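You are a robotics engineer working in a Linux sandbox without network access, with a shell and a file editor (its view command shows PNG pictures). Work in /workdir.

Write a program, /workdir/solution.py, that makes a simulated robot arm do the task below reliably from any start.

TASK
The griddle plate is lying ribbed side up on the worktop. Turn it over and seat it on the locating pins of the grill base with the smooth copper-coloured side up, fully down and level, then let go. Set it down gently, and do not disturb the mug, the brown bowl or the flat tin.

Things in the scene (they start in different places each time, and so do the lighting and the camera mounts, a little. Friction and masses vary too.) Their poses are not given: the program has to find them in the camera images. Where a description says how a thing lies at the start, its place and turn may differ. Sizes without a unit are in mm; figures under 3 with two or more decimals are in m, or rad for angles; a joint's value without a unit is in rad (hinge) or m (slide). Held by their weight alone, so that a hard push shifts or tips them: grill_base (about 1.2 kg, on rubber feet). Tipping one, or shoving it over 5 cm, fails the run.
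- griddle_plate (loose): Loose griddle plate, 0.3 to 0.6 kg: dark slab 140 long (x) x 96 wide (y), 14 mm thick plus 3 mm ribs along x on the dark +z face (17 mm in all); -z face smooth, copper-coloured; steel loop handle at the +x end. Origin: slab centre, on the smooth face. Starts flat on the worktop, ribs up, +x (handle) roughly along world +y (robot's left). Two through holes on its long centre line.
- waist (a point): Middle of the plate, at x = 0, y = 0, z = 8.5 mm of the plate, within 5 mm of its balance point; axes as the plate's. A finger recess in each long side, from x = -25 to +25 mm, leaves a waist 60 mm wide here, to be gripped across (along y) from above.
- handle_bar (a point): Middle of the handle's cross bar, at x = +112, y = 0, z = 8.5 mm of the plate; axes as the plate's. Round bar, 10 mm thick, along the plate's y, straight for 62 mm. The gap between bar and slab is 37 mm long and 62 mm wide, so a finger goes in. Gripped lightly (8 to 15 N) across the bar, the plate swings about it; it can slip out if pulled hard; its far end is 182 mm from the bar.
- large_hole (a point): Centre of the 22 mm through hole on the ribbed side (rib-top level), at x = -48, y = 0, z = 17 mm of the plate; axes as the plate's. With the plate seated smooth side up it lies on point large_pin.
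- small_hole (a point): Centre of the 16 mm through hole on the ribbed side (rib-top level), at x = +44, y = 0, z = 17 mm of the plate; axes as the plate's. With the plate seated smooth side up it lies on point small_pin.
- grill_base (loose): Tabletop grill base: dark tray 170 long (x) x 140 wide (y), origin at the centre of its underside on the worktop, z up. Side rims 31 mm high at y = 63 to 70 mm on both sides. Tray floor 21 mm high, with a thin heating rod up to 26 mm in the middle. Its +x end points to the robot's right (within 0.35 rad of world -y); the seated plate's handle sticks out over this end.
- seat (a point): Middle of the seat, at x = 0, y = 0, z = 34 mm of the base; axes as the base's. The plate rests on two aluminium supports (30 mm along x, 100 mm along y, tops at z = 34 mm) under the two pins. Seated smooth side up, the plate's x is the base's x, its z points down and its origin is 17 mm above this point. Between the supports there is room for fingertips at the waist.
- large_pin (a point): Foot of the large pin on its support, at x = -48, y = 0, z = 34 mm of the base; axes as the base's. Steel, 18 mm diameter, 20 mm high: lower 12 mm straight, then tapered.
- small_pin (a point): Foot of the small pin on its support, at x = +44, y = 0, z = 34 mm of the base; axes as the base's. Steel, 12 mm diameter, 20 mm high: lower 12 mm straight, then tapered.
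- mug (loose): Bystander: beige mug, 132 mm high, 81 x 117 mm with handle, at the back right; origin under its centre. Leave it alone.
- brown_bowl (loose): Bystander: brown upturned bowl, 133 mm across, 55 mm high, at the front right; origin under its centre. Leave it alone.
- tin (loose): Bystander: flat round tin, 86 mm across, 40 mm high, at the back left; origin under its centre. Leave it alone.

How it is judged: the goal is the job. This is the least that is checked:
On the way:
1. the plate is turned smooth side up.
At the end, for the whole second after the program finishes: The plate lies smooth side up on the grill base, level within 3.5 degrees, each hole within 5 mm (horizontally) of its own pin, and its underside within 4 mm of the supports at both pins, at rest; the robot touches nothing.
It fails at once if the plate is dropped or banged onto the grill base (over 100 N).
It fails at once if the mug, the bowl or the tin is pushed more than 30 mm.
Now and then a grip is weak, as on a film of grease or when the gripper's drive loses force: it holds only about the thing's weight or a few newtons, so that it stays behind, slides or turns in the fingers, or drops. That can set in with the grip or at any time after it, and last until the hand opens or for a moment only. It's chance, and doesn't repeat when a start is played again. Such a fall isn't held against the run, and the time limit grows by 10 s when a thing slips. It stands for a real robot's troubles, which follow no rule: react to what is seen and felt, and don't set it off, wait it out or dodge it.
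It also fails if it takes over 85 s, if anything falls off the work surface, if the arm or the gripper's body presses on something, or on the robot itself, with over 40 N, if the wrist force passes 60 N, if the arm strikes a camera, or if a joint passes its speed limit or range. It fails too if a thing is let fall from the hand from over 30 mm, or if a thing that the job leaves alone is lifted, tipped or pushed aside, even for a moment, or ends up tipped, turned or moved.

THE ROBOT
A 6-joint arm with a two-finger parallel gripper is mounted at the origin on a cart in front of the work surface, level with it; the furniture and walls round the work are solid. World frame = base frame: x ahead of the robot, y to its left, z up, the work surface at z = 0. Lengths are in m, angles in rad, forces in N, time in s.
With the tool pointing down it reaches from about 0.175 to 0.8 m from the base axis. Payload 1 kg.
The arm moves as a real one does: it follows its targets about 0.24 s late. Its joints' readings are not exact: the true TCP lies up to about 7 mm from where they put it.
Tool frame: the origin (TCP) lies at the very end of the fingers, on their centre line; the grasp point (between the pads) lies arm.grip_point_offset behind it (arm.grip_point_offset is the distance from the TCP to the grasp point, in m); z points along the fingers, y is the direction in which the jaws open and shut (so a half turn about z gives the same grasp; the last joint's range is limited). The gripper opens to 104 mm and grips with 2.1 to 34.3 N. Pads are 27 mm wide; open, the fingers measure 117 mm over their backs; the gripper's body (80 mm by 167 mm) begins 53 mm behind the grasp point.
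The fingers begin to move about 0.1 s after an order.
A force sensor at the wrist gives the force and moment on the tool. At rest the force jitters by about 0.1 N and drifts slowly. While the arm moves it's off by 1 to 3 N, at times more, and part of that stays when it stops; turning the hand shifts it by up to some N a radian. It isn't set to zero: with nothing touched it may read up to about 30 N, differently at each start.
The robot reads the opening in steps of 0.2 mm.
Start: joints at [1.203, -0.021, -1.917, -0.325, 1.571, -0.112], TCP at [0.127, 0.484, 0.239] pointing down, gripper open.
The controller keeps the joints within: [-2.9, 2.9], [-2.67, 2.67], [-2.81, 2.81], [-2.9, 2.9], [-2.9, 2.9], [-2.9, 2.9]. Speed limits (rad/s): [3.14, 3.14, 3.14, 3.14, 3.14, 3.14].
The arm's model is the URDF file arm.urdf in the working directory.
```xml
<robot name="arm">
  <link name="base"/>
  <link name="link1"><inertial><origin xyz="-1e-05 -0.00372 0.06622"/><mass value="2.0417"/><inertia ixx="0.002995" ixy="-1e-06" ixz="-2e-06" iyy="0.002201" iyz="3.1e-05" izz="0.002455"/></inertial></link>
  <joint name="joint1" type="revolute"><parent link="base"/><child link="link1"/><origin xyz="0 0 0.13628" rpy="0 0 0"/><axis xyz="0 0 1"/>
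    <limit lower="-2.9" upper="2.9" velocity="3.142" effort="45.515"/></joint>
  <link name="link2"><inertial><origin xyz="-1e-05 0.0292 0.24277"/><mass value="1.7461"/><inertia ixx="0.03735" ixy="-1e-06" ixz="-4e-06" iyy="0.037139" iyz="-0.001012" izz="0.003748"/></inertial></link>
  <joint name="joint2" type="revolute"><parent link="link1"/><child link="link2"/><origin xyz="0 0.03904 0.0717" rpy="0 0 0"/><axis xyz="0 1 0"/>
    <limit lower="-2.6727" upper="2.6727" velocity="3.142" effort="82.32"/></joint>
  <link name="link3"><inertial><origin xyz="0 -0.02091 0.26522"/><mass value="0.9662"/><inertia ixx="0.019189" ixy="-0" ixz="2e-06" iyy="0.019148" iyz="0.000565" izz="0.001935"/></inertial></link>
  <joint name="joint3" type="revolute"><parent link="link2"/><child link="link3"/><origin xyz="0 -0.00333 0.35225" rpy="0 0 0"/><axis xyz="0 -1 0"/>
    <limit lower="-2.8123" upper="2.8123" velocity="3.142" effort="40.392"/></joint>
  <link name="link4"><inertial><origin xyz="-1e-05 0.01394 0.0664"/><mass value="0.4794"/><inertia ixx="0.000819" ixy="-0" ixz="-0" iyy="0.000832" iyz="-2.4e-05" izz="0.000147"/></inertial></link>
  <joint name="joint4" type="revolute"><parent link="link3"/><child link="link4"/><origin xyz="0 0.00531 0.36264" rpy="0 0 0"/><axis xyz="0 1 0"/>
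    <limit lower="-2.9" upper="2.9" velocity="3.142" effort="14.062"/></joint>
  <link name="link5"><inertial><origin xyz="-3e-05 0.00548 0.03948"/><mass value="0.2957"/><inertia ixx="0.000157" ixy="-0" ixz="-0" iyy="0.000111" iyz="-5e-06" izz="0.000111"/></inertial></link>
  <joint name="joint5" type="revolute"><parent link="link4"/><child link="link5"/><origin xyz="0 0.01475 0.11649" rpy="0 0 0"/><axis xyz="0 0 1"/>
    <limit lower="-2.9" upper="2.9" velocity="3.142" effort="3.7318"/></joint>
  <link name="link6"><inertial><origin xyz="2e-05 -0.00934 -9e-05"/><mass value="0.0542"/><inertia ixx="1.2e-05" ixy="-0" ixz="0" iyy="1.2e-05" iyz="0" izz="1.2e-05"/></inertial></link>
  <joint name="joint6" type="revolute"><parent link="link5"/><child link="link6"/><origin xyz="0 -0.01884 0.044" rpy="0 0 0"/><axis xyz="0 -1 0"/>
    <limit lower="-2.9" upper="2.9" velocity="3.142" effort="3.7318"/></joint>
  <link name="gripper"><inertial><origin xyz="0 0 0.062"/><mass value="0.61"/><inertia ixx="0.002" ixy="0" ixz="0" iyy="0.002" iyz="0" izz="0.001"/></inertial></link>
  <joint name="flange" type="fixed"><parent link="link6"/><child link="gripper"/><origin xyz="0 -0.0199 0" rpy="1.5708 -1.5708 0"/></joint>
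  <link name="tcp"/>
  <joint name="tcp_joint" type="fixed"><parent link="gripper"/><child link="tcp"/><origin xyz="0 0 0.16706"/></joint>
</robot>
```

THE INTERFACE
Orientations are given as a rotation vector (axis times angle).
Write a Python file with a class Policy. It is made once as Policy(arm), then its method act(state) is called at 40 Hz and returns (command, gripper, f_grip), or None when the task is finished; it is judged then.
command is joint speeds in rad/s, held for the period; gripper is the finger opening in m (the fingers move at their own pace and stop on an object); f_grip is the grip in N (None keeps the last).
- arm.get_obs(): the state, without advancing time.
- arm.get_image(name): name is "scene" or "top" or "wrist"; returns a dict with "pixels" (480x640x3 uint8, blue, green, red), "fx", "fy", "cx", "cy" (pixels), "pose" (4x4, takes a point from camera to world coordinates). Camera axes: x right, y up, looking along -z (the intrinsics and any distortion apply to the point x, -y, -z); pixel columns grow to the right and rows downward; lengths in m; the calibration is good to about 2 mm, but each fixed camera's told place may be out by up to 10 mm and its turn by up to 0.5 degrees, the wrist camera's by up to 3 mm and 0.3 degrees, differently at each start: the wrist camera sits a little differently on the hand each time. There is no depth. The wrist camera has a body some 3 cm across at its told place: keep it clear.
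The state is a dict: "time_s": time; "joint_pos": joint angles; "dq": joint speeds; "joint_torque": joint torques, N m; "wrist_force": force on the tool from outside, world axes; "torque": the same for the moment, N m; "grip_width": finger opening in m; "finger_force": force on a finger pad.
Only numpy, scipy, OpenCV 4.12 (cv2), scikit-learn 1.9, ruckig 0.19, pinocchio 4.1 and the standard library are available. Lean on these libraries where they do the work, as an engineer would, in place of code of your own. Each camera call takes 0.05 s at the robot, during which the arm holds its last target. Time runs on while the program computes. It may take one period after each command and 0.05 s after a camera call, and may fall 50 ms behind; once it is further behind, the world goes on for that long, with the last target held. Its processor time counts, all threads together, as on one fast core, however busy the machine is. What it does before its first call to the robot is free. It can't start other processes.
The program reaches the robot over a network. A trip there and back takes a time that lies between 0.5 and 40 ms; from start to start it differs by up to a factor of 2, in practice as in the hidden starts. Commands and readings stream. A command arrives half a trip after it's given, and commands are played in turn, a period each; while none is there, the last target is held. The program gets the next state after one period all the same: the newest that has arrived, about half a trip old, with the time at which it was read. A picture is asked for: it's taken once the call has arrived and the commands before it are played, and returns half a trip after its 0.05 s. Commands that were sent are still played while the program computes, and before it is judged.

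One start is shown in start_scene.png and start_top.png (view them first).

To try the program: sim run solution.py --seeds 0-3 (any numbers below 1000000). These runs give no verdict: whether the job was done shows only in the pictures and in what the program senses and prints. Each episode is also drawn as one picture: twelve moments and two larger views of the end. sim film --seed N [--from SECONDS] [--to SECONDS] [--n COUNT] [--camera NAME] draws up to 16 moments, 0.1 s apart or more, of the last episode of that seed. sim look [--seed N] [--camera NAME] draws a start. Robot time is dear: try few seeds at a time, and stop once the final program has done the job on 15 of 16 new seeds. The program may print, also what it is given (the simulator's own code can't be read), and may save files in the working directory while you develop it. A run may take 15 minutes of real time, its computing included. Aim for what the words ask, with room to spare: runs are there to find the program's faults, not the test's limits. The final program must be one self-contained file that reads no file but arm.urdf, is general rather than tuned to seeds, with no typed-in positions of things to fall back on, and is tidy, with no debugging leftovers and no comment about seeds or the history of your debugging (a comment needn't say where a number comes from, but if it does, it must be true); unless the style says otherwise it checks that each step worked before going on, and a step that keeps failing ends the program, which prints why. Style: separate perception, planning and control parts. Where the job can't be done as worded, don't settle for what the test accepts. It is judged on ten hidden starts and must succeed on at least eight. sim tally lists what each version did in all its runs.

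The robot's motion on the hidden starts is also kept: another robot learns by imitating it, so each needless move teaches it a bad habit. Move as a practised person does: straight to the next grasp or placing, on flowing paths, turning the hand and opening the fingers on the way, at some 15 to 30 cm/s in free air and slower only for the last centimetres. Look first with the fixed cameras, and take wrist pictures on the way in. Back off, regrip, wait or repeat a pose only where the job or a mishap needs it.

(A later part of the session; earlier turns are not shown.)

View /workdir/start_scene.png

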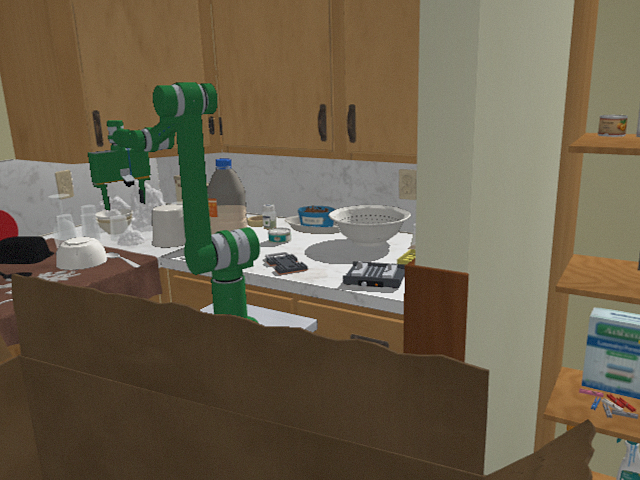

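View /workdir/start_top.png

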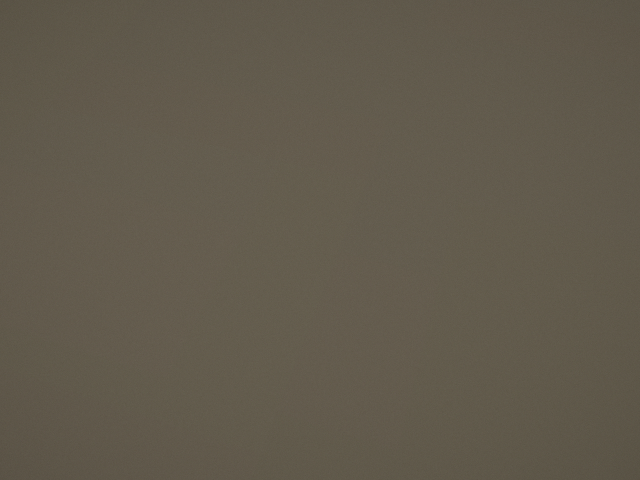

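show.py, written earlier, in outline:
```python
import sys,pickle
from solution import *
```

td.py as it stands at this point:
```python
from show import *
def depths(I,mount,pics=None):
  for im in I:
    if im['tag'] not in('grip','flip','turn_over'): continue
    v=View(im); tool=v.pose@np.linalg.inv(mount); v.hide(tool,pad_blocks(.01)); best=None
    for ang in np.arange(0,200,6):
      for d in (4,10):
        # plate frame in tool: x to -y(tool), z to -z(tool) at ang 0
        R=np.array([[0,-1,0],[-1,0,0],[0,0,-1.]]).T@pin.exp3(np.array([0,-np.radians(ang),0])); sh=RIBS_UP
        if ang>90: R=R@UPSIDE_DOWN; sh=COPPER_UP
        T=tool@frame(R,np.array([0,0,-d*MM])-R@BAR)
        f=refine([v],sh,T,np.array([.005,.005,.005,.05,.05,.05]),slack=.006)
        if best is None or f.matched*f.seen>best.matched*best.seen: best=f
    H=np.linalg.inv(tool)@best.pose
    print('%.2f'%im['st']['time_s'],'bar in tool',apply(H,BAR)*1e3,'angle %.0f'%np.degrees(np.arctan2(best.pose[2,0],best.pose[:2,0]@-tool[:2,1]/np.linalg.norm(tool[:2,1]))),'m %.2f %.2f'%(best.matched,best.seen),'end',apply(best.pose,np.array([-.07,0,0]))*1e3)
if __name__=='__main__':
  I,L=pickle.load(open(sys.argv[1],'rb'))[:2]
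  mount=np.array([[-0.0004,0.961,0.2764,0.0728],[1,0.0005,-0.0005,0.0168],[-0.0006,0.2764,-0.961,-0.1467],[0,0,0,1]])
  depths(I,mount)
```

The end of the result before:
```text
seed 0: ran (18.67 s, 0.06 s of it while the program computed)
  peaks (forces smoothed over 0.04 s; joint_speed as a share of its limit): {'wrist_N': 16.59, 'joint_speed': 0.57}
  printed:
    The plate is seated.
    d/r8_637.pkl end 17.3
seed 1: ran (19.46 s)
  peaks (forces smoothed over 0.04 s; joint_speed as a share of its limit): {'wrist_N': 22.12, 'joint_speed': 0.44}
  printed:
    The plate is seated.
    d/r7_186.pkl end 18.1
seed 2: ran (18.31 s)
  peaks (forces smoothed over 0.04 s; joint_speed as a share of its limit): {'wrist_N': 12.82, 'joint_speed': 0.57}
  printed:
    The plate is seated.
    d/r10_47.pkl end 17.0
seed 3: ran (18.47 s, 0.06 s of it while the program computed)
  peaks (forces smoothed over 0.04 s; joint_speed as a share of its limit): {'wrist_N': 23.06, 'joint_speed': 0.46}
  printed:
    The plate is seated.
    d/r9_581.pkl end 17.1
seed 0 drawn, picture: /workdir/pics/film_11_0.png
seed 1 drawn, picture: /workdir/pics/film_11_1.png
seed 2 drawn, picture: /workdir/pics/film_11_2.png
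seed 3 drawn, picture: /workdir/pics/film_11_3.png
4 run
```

```bash
cd /workdir; cat > summ.py <<'E'
from show import *
for fn in sys.argv[1:]:
    I,L,F=pickle.load(open(fn,'rb')); t=np.array([l[1]['time_s'] for l in L]); Fo=np.array([l[1]['wrist_force'] for l in L]); tg=np.array([l[0] for l in L]); ff=np.array([l[1]['finger_force'] for l in L]); w=np.array([l[1]['grip_width'] for l in L])*1e3
    s=fn+' '
    for nm in('close_on','turn_over','lower_onto_pins','release'):
        ix=np.where(tg==nm)[0]
        if nm=='close_on': ix=ix[ix<ix[0]+30]
        if nm=='release' and len(ix): ix=ix[ix>ix[-1]-12]
        if len(ix):
            ref=ix[0]-8 if nm in('close_on',) else ix[0]-30 if nm in('turn_over','release') else ix[0]
            d=Fo[ix]-Fo[ref]; s+='%s z%.0f xy%.0f | '%(nm[:5],d[:,2].max(),np.linalg.norm(d[:,:2],axis=1).max())
    ix=np.where((tg=='turn_over')&(w<12))[0][:-4]
    if len(ix): s+='wmin %.1f ffmin %.1f '%(w[ix].min(),ff[ix].min())
    B=[f for f in F if f[1]=='base']; C=[f for f in F if f[1]=='copper']
    if C and len(B)>1:
        e=np.linalg.inv(B[-1][2])@C[-1][2]; s+='final err %s yaw %.1f tilt %.1f; base moved %s m %.2f'%(e[:3,3]*1e3-[0,0,34],np.degrees(yaw_of(e)),np.degrees(tilt_of(e)),(B[-1][2]-B[min(1,len(B)-1)][2])[:2,3]*1e3,B[-1][4])
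    print(s)
E
R="d/r8_637.pkl d/r7_186.pkl d/r10_47.pkl d/r9_581.pkl"; python3 summ.py $R; for r in $R; do python3 td.py $r; done; python3 show.py d/r7_186.pkl 5 18 4 | tail -n +14 | grep -v take_waist; python3 show.py d/r10_47.pkl d/r9_581.pkl
```

View /workdir/t.png

```text
d/r8_637.pkl close z11 xy7 | turn_ z15 xy10 | lower z4 xy2 | relea z21 xy11 | wmin 9.5 ffmin 12.0 final err [0.1 1.7 0.6] yaw -0.1 tilt 0.6; base moved [1.4 7.7] m 0.96
d/r7_186.pkl close z21 xy15 | turn_ z13 xy6 | lower z1 xy1 | relea z14 xy10 | wmin 9.5 ffmin 12.0 final err [-0.5  1.6  1.1] yaw 0.1 tilt 0.6; base moved [-0.0 -3.7] m 0.90
d/r10_47.pkl close z13 xy9 | turn_ z14 xy8 | lower z3 xy2 | relea z16 xy7 | wmin 9.5 ffmin 12.0 final err [-0.3  1.1 -2.0] yaw 0.3 tilt 0.7; base moved [4.5 8.0] m 0.65
d/r9_581.pkl close z22 xy15 | turn_ z17 xy7 | lower z1 xy1 | relea z23 xy15 | wmin 9.5 ffmin 12.0 final err [-0.8  0.1  0.4] yaw 0.3 tilt 0.7; base moved [ 0.1 -0.3] m 0.95
6.48 bar in tool [-2.7  0.8 -6.4] angle 55 m 0.75 0.53 end [544.1 224.4  -3.9]
7.86 bar in tool [ -2.6   1.9 -15.7] angle 134 m 0.77 0.52 end [543.6 221.5  -2.1]
7.00 bar in tool [-1.9 -1.9 -8.4] angle 56 m 0.74 0.54 end [490.3 -37.6  -3.0]
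8.43 bar in tool [ -3.1  -0.7 -14.1] angle 133 m 0.68 0.49 end [490.5 -47.6  -1.0]
6.30 bar in tool [-2.9  0.5 -6.0] angle 55 m 0.83 0.53 end [547.2 199.3  -4.5]
7.70 bar in tool [ -3.2   1.5 -12.8] angle 134 m 0.68 0.54 end [548.6 193.2  -3.7]
6.63 bar in tool [-1.8  0.1 -8.2] angle 55 m 0.59 0.51 end [463.9 -20.3  -3.0]
8.06 bar in tool [ -2.8   0.7 -12.3] angle 134 m 0.65 0.49 end [462.7 -26.6  -0.8]
close_on   5.20 [497.6 -24.1  -3.5] [ 1.9 -0.6 -0.3] v   2 dr [ 1.9 -0.5  3.5] F [-14.8   1.1  21.2] w 36.1 10.7
close_on   5.30 [498.4 -21.5  -3.3] [ 1.7 -0.7 -0.1] v  10 dr [2.8 2.1 3.4] F [-0.1 -1.0  4.8] w 18.4 3.9
close_on   5.40 [498.2 -23.0  -3.3] [ 1.5 -0.7 -0.1] v   1 dr [2.6 0.5 2.3] F [2.6 0.2 1.6] w 9.5 13.2
turn_over  5.50 [497.8 -23.0  -3.2] [ 1.6 -0.5 -0.2] v   4 dr [2.2 0.5 1.6] F [ 3.1 -0.3  0.9] w 9.5 13.4
turn_over  5.60 [497.3 -23.0  -3.2] [ 1.8 -0.4 -0.1] v   5 dr [1.7 0.5 1.2] F [ 2.5  0.4 -0.1] w 9.5 13.0
turn_over  5.70 [496.6 -23.0  -3.2] [ 1.8 -0.2 -0.1] v   9 dr [1.0 0.5 0.7] F [ 1.5  0.3 -2.0] w 9.5 12.4
turn_over  5.80 [495.6 -23.1  -2.0] [ 1.7 -0.1  0.6] v  22 dr [-0.1  0.4 -0.1] F [ 1.7  0.4 -3.1] w 9.8 12.1
turn_over  5.90 [494.9 -23.2   2.9] [1.6 0.0 1.9] v  58 dr [-0.7 -0.5 -0.3] F [ 1.0  0.2 -3.4] w 9.8 12.1
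turn_over  6.00 [494.2 -23.1  11.6] [1.4 0.1 4.5] v  98 dr [-1.3 -3.0 -1.0] F [ 0.3 -2.6 -2.5] w 9.8 12.1
turn_over  6.10 [494.0 -18.0  23.9] [1.2 0.2 8.0] v 148 dr [-1.4 -3.6 -1.8] F [ 0.4 -0.4 -3.1] w 9.5 12.0
turn_over  6.20 [493.4  -9.3  38.2] [ 1.1  0.3 12.0] v 179 dr [-1.7 -4.0 -2.7] F [-0.2 -0.1 -3.2] w 9.5 12.0
turn_over  6.30 [493.1   2.3  53.8] [ 1.0  0.4 16.1] v 199 dr [-1.8 -4.2 -3.3] F [ 1.1 -1.7 -4.9] w 9.5 12.0
turn_over  6.40 [492.8  15.7  69.6] [ 1.0  0.4 20.1] v 208 dr [-1.7 -4.2 -3.6] F [ 0.7  1.1 -3.3] w 9.5 12.0
turn_over  6.50 [492.3  29.0  84.8] [ 1.1  0.3 23.9] v 202 dr [-1.9 -4.7 -3.9] F [ 0.8 -2.1 -5.6] w 9.5 12.0
turn_over  6.60 [491.9  42.0  99.2] [ 1.2  0.3 27.8] v 191 dr [-2.0 -4.7 -4.2] F [ 0.0 -0.5 -5.8] w 9.5 12.0
turn_over  6.70 [491.4  53.4 112.6] [ 1.3  0.4 31.5] v 172 dr [-2.2 -4.2 -4.4] F [-1.8 -3.5 -4.0] w 9.5 12.0
turn_over  6.80 [490.9  61.3 124.8] [ 1.4  0.4 34.9] v 136 dr [-2.5 -3.8 -4.6] F [-0.6  0.5 -7.4] w 9.5 12.0
turn_over  6.90 [490.7  64.3 135.5] [ 1.4  0.4 37.6] v 105 dr [-2.7 -3.6 -4.7] F [ 0.3 -0.5 -6.1] w 9.5 12.0
turn_over  7.00 [490.7  61.4 144.8] [ 1.5  0.5 39.4] v  98 dr [-2.7 -3.3 -4.9] F [-0.1 -0.4 -5.8] w 9.5 12.0
turn_over  7.15 [491.4  47.6 155.1] [ 1.3  0.4 39.1] v 111 dr [-2.4 -2.3 -4.7] F [-0.3  1.3 -5.9] w 9.5 12.0
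turn_over  7.25 [492.2  36.7 160.1] [ 1.1  0.4 36.8] v 124 dr [-1.8 -1.6 -3.7] F [ 0.0 -0.4 -4.9] w 9.5 12.0
turn_over  7.35 [493.4  24.9 164.3] [ 1.3  0.2 32.4] v 124 dr [-1.0  1.1 -1.8] F [-3.6  0.2  0.8] w 9.5 12.0
turn_over  7.45 [495.8  10.9 168.5] [ 1.3 -0.3 27.0] v 170 dr [1.0 3.9 1.3] F [-2.1  3.5  8.7] w 9.8 12.0
turn_over  7.55 [498.2  -7.8 171.1] [ 1.5 -0.8 20.1] v 196 dr [2.9 3.4 3.8] F [-4.6  0.8 10.2] w 9.5 12.0
turn_over  7.65 [499.8 -28.8 171.7] [ 1.5 -1.0 12.1] v 211 dr [4.0 1.3 4.9] F [-4.2 -0.6 10.4] w 9.5 12.0
turn_over  7.75 [500.4 -49.2 170.4] [ 1.5 -1.0  4.1] v 199 dr [4.1 0.1 5.4] F [-4.2 -1.2 11.1] w 9.5 12.0
turn_over  7.85 [500.9 -69.8 168.1] [ 1.7 -1.1 -2.7] v 207 dr [ 4.1 -1.8  6.2] F [-4.3  1.8  8.2] w 9.5 12.0
turn_over  7.95 [501.1 -89.4 164.4] [ 1.5 -1.1 -6.8] v 203 dr [ 3.9 -3.4  7.1] F [-0.6  0.6  8.5] w 9.5 12.0
turn_over  8.05 [ 501.3 -107.8  159.1] [ 1.3 -1.1 -8.9] v 181 dr [ 3.7 -4.8  7.8] F [-3.7  0.1  5.8] w 9.8 12.0
turn_over  8.15 [ 501.6 -124.9  152.4] [ 1.2 -1.0 -9.9] v 184 dr [ 3.6 -5.9  8.6] F [-1.6 -4.0  7.3] w 9.8 12.0
turn_over  8.25 [ 501.8 -141.2  144.1] [  1.1  -1.0 -10.2] v 183 dr [ 3.4 -7.2  9.2] F [-3.9 -3.5  7.1] w 9.8 12.0
turn_over  8.35 [ 501.7 -156.7  133.9] [  1.0  -0.8 -10.3] v 186 dr [ 2.9 -8.8  9.5] F [-3.5 -4.8  7.1] w 9.8 12.0
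turn_over  8.50 [ 501.1 -174.8  113.7] [ 1.0 -0.6 -9.3] v 180 dr [ 1.8 -8.1  8.0] F [-1.3 -4.1  2.5] w 9.5 12.0
turn_over  8.60 [ 500.5 -183.5  100.5] [ 1.0 -0.5 -8.6] v 150 dr [ 1.0 -6.9  7.4] F [-2.0 -2.5  1.6] w 9.5 12.0
turn_over  8.70 [ 499.9 -190.4   86.4] [ 1.0 -0.3 -7.7] v 161 dr [ 0.2 -5.9  5.5] F [-0.6 -3.4 -0.2] w 9.5 12.0
turn_over  8.80 [ 499.9 -197.0   71.1] [ 1.1 -0.3 -6.6] v 170 dr [ 0.1 -5.1  4.6] F [ 0.5 -3.4 -0.1] w 9.5 12.0
turn_over  8.90 [ 500.0 -203.0   54.7] [ 1.1 -0.2 -5.3] v 176 dr [-0.0 -4.9  4.1] F [-0.9 -3.4 -2.2] w 9.5 12.0
turn_over  9.00 [ 499.8 -207.6   38.1] [ 1.1 -0.2 -3.9] v 169 dr [-0.3 -4.7  3.6] F [-0.0 -3.0 -1.9] w 9.5 12.0
turn_over  9.10 [ 499.6 -210.5   23.3] [ 1.0 -0.1 -2.7] v 143 dr [-0.7 -4.4  3.2] F [ 0.1 -3.0 -1.8] w 9.5 12.0
turn_over  9.20 [ 499.5 -211.9   12.3] [ 1.0 -0.1 -1.7] v 100 dr [-0.8 -4.1  2.8] F [ 0.9 -1.9 -0.8] w 9.5 12.0
turn_over  9.30 [ 500.0 -211.7    5.3] [ 1.2 -0.2 -1.0] v  60 dr [-0.3 -3.0  2.4] F [ 0.7 -1.3 -1.8] w 9.5 12.0
release    9.40 [ 500.6 -211.3    1.6] [ 1.3 -0.2 -0.6] v  31 dr [ 0.3 -2.2  2.1] F [ 0.0 -1.7 -2.5] w 9.5 12.0
release    9.50 [ 501.0 -210.9   -0.1] [ 1.5 -0.3 -0.4] v  15 dr [ 0.7 -1.6  2.0] F [ 0.3 -1.9 -2.2] w 9.5 12.0
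turn_over  9.60 [ 502.1 -209.1   -0.8] [ 1.6 -0.4 -0.2] v   6 dr [1.8 0.3 2.1] F [ 0.3  0.8 -0.1] w 27.0 0.0
turn_over  9.70 [ 502.7 -207.7   -1.2] [ 1.7 -0.5 -0.1] v  19 dr [2.4 1.7 2.0] F [ 0.8  0.8 -0.1] w 35.0 0.0
turn_over  9.80 [ 502.4 -208.4   -1.2] [ 1.7 -0.3 -0.3] v  20 dr [2.0 1.1 1.7] F [0.2 0.1 0.6] w 35.9 0.0
close_on   12.45 [ 496.4 -102.4    5.7] [91.5  0.2 -0.2] v  45 dr [ 1.3 -1.0  1.9] F [3.3 1.0 0.0] w 84.0 0.0
close_on   12.55 [ 496.4 -102.8    3.0] [91.5  0.2 -0.2] v  22 dr [ 1.2 -1.4  1.9] F [3.4 1.1 0.3] w 84.0 0.0
close_on   12.65 [ 496.3 -103.1    1.8] [91.5  0.2 -0.3] v  10 dr [ 1.2 -1.7  1.8] F [3.2 1.2 0.2] w 66.3 0.0
close_on   12.75 [ 496.7 -102.9    1.8] [91.4  0.5 -0.3] v   1 dr [ 1.6 -1.5  2.4] F [2.2 0.4 4.1] w 59.7 30.0
seat       12.85 [ 496.7 -102.9    1.8] [91.4  0.4 -0.3] v   0 dr [ 1.6 -1.5  2.6] F [0.2 2.1 6.9] w 59.7 30.1
seat       12.95 [ 496.7 -102.9    1.8] [91.4  0.4 -0.3] v   0 dr [ 1.6 -1.5  2.6] F [-0.1  2.0  7.1] w 59.7 30.0
seat       13.05 [ 496.4 -102.7    1.8] [91.4  0.2 -0.3] v   8 dr [ 1.3 -1.3  1.3] F [ 4.8  0.6 -1.9] w 59.7 30.0
seat       13.15 [ 492.5 -102.9    3.5] [91.3  0.0  0.5] v  52 dr [-2.6 -1.5 -2.5] F [ 2.1  1.9 -6.7] w 59.7 30.0
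seat       13.25 [ 492.4 -102.5   14.4] [91.5 -0.0  0.4] v 129 dr [-2.7 -1.1 -2.9] F [ 4.7  2.0 -5.5] w 59.7 30.0
seat       13.35 [ 492.2 -101.5   29.1] [91.6 -0.1  0.5] v 156 dr [-2.9 -0.3 -3.7] F [ 4.0  0.8 -6.8] w 59.7 30.0
seat       13.45 [ 493.0 -100.9   45.5] [91.6  0.2  0.5] v 162 dr [-2.5 -1.6 -3.4] F [ 2.3 -1.2 -5.0] w 59.7 30.0
seat       13.55 [494.7 -94.9  58.6] [91.8  0.3  0.4] v 143 dr [-2.1 -2.1 -3.1] F [ 2.7  0.5 -4.1] w 59.7 30.0
seat       13.65 [497.7 -82.1  66.8] [92.3  0.3  0.3] v 167 dr [-1.7 -2.1 -2.6] F [ 4.1  0.1 -6.2] w 59.7 30.0
seat       13.75 [501.9 -63.6  71.3] [93.2  0.3  0.2] v 201 dr [-1.0 -1.9 -1.9] F [ 4.8 -0.3 -4.7] w 59.7 30.0
seat       13.85 [506.0 -42.0  73.2] [94.2  0.2  0.2] v 227 dr [-1.2 -1.8 -1.8] F [ 4.1  1.3 -8.3] w 59.7 30.0
seat       13.95 [511.4 -18.4  75.3] [95.3  0.2 -0.0] v 247 dr [-0.4 -1.5 -0.5] F [ 2.2  1.7 -5.9] w 59.7 30.0
seat       14.05 [516.1   5.8  75.8] [96.5  0.1 -0.1] v 247 dr [-0.4 -1.2 -0.3] F [ 3.5 -0.5 -4.3] w 59.7 30.0
seat       14.15 [520.9  29.9  76.0] [97.6  0.1 -0.1] v 247 dr [-0.4 -1.4 -0.4] F [ 5.0  1.0 -4.9] w 59.7 30.0
seat       14.25 [525.8  54.0  76.0] [98.7  0.2 -0.1] v 247 dr [-0.3 -1.6 -0.3] F [ 3.1 -0.3 -3.0] w 59.7 30.0
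seat       14.35 [530.6  78.4  76.1] [99.8  0.2 -0.1] v 249 dr [-0.3 -1.7 -0.3] F [ 2.9  0.9 -5.0] w 59.7 30.0
seat       14.45 [535.5 102.8  76.1] [101.0   0.2  -0.2] v 249 dr [-0.2 -1.8 -0.4] F [ 1.6  3.2 -6.5] w 59.7 30.0
seat       14.55 [540.4 127.3  76.1] [102.1   0.3  -0.2] v 249 dr [-0.2 -1.9 -0.4] F [ 2.5  2.2 -6.1] w 59.7 30.0
seat       14.65 [545.3 151.7  76.1] [103.3   0.3  -0.2] v 249 dr [-0.2 -2.0 -0.4] F [ 3.6  0.5 -5.6] w 59.7 30.0
seat       14.75 [550.1 176.2  76.0] [104.4   0.3  -0.2] v 249 dr [-0.1 -2.0 -0.4] F [ 4.2  1.1 -6.8] w 59.7 30.0
seat       14.85 [555.0 200.6  76.0] [105.6   0.3  -0.2] v 249 dr [-0.1 -2.1 -0.4] F [ 3.5  1.5 -3.7] w 59.7 30.0
seat       14.95 [559.7 224.9  76.0] [106.7   0.4  -0.3] v 246 dr [-0.1 -1.9 -0.5] F [ 2.2  0.2 -6.9] w 59.7 30.0
seat       15.11 [564.3 260.0  76.0] [108.6   0.2  -0.3] v 194 dr [-1.6  2.4 -0.4] F [ 2.8  2.3 -5.5] w 59.7 30.0
seat       15.21 [567.0 271.4  76.1] [109.2   0.4  -0.4] v 110 dr [-1.4  1.1 -0.3] F [ 2.7  1.3 -7.0] w 59.7 30.0
seat       15.31 [569.7 278.4  76.2] [109.4   0.5  -0.6] v  63 dr [-0.2  0.8  0.8] F [ 3.2  2.5 -6.1] w 59.7 30.0
seat       15.41 [571.1 281.0  72.9] [109.5   0.5  -0.6] v  46 dr [0.2 0.2 1.1] F [ 4.0  1.6 -5.1] w 59.7 30.0
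look_past_ 15.51 [571.7 281.3  68.6] [109.5   0.5  -0.6] v  41 dr [ 0.3 -0.3  0.8] F [ 3.6  1.9 -5.9] w 59.7 30.0
lower_onto 15.66 [572.6 281.6  65.8] [109.5   0.5  -0.7] v  12 dr [ 0.9 -0.3  1.2] F [ 3.1  1.7 -6.1] w 59.7 30.0
lower_onto 15.76 [573.0 281.8  65.4] [109.5   0.5  -0.8] v   5 dr [ 1.3 -0.2  1.6] F [ 3.1  1.7 -6.3] w 59.7 30.0
lower_onto 15.86 [573.6 282.1  65.6] [109.5   0.5  -1.0] v   8 dr [ 2.2 -0.0  2.5] F [ 2.9  1.5 -5.7] w 59.7 30.0
lower_onto 15.96 [574.0 282.5  65.1] [109.5   0.5  -1.1] v  10 dr [2.7 0.3 3.2] F [ 3.1  1.4 -5.2] w 59.7 30.0
lower_onto 16.06 [573.6 282.6  62.8] [109.5   0.5  -1.1] v  28 dr [2.4 0.3 2.9] F [ 3.0  0.7 -6.4] w 59.7 30.0
lower_onto 16.16 [573.1 282.5  59.8] [109.5   0.5  -1.0] v  30 dr [1.9 0.2 2.3] F [ 3.1  2.0 -5.6] w 59.7 30.0
lower_onto 16.26 [572.8 282.5  56.9] [109.5   0.5  -1.0] v  29 dr [1.6 0.2 2.0] F [ 3.5  1.8 -5.5] w 59.7 30.0
lower_onto 16.36 [572.7 282.5  54.1] [109.5   0.5  -1.0] v  28 dr [1.5 0.2 1.9] F [ 3.1  1.6 -5.8] w 59.7 30.0
lower_onto 16.46 [572.6 282.5  51.2] [109.5   0.5  -1.0] v  28 dr [1.4 0.2 1.8] F [ 3.3  1.5 -6.0] w 59.7 30.0
lower_onto 16.56 [572.6 282.5  48.4] [109.5   0.5  -1.0] v  28 dr [1.4 0.2 1.8] F [ 3.3  1.5 -6.4] w 59.7 30.0
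lower_onto 16.66 [572.5 282.5  45.6] [109.5   0.5  -1.0] v  28 dr [1.4 0.2 1.8] F [ 3.1  1.3 -5.6] w 59.7 30.0
lower_onto 16.76 [572.5 282.5  42.8] [109.5   0.5  -1.0] v  28 dr [1.4 0.2 1.8] F [ 3.1  1.6 -5.4] w 59.7 30.0
lower_onto 16.86 [572.5 282.5  40.0] [109.5   0.5  -1.0] v  28 dr [1.4 0.2 1.8] F [ 3.6  1.5 -6.2] w 59.7 30.0
lower_onto 16.96 [572.5 282.5  37.2] [109.5   0.5  -1.0] v  28 dr [1.4 0.2 1.8] F [ 3.6  1.3 -4.9] w 59.7 30.0
release    17.06 [573.1 282.8  36.0] [109.5   0.5  -1.2] v  12 dr [2.0 0.5 3.3] F [-2.6 -1.3  5.7] w 59.7 30.1
release    17.16 [574.2 283.3  36.0] [109.5   0.5  -1.4] v  16 dr [3.0 1.0 5.0] F [ 3.7  2.0 -0.1] w 66.1 0.0
seat       17.26 [573.8 283.1  35.5] [109.5   0.5  -1.3] v   9 dr [2.6 0.8 3.6] F [ 2.8  1.5 -0.8] w 76.5 0.0
seat       17.36 [573.2 282.7  34.9] [109.5   0.5  -1.1] v  10 dr [2.0 0.4 1.9] F [ 3.6  0.9 -0.9] w 77.9 0.0
seat       17.46 [572.6 282.4  35.2] [109.5   0.5  -1.0] v  12 dr [1.4 0.1 0.8] F [ 3.7  1.4 -0.3] w 78.1 0.0
seat       17.56 [572.0 282.1  39.3] [109.5   0.5  -0.8] v  53 dr [ 0.8 -0.2  0.3] F [ 3.6  2.2 -1.5] w 78.1 0.0
seat       17.66 [572.0 281.9  49.7] [109.5   0.5  -0.8] v 123 dr [ 0.8 -0.4  0.4] F [ 2.6  1.7 -1.1] w 78.1 0.0
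seat       17.76 [572.7 282.0  66.1] [109.4   0.5  -0.9] v 174 dr [ 1.6 -0.4  0.9] F [ 3.2  1.7 -0.3] w 78.1 0.0
seat       17.86 [573.3 282.0  84.8] [109.4   0.5  -1.0] v 189 dr [ 2.1 -0.3  1.3] F [5.7 1.8 0.8] w 78.1 0.0
seat       17.96 [573.7 282.2 102.1] [109.4   0.5  -1.1] v 163 dr [ 2.5 -0.1  1.7] F [ 3.8  2.0 -0.7] w 78.1 0.0
d/r10_47.pkl
  0  0.00 scene               ribs     557.8   146.8   0.9 yaw   85.54 tilt  0.03 -0.15 m 0.74 s 1.00 moved [-4.2 -1.2  0.9]
  0  0.00 scene               base     503.8   -96.9   0.1 yaw -109.12 tilt  0.04 -0.03 m 0.77 s 1.00 moved [1.8 3.1 0.1]
  2  2.00 wrist  find_things  base     495.8  -111.6  -2.2 yaw -107.13 tilt  0.05  0.15 m 0.80 s 0.87 moved [-3.9 -2.7 -2.2]
  3  2.73 wrist  take_bar     ribs     545.6   134.9  -4.7 yaw   84.75 tilt  0.01  0.02 m 0.92 s 0.97 moved [-0.2  0.0 -4.7]
  6 10.47 wrist  take_waist   copper   547.4   139.5  -5.1 yaw  -95.90 tilt  0.09 -0.09 m 0.98 s 0.98 moved [ 1.6  1.6 -5.1]
  7 13.68 wrist  seat         copper   508.7   -58.7  76.1 yaw -104.52 tilt  0.46 -0.20 m 0.90 s 0.41 moved [ 1.2 -0.8 -0.5]
  7 13.68 wrist  seat         base     500.2  -104.4  -2.3 yaw -107.15 tilt  0.05  0.15 m 0.84 s 0.17 moved [ 0.3 -0.9 -0.1]
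  8 14.23 wrist  seat         copper   500.4  -106.3  67.9 yaw -107.07 tilt -0.19  0.16 m 0.96 s 0.41 moved [-0.0  0.0 -0.0]
  8 14.23 wrist  seat         base     500.4  -103.6  -2.2 yaw -107.16 tilt  0.05  0.15 m 0.65 s 0.35 moved [0.2 0.8 0.0]
  9 16.96 wrist  seat         copper   501.5  -103.5  29.8 yaw -106.86 tilt  0.54 -0.30 m 0.95 s 0.80 moved [ 1.2  0.0 -2.0]
d/r9_581.pkl
  0  0.00 scene               ribs     456.7  -112.2  -2.8 yaw   81.46 tilt  0.10  0.12 m 0.66 s 1.00 moved [10.7  7.8 -2.8]
  0  0.00 scene               base     506.5   142.8   0.6 yaw -104.06 tilt  0.02 -0.00 m 0.80 s 1.00 moved [0.5 2.8 0.6]
  2  2.08 wrist  find_things  base     512.0   143.9  -5.3 yaw -102.76 tilt  0.13  0.07 m 1.00 s 0.97 moved [ 1.5 -3.0 -5.3]
  3  3.01 wrist  take_bar     ribs     452.4  -116.4  -3.3 yaw   80.30 tilt  0.06 -0.14 m 0.85 s 1.00 moved [-4.3 -0.2 -3.3]
  6 10.87 wrist  take_waist   copper   457.7   -82.0  -3.0 yaw  -99.80 tilt  0.13 -0.06 m 0.91 s 0.96 moved [-1.2  1.0 -3.0]
  7 13.97 wrist  seat         copper   500.7    91.0  74.5 yaw -102.25 tilt  0.23 -0.02 m 1.00 s 0.32 moved [ 1.1 -0.4  0.8]
  7 13.97 wrist  seat         base     511.9   144.1  -3.2 yaw -102.90 tilt  0.13  0.07 m 1.00 s 0.29 moved [-0.0  0.2  2.2]
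  8 14.49 wrist  seat         copper   513.0   142.2  66.4 yaw -102.89 tilt -0.07  0.03 m 1.00 s 0.32 moved [-0.0 -0.0 -0.0]
  8 14.49 wrist  seat         base     512.0   143.6  -2.9 yaw -103.04 tilt  0.13  0.08 m 0.95 s 0.56 moved [ 0.1 -0.5  0.2]
  9 17.12 wrist  seat         copper   512.4   144.4  31.5 yaw -102.74 tilt  0.66 -0.38 m 0.99 s 0.87 moved [0.4 0.8 0.4]
```

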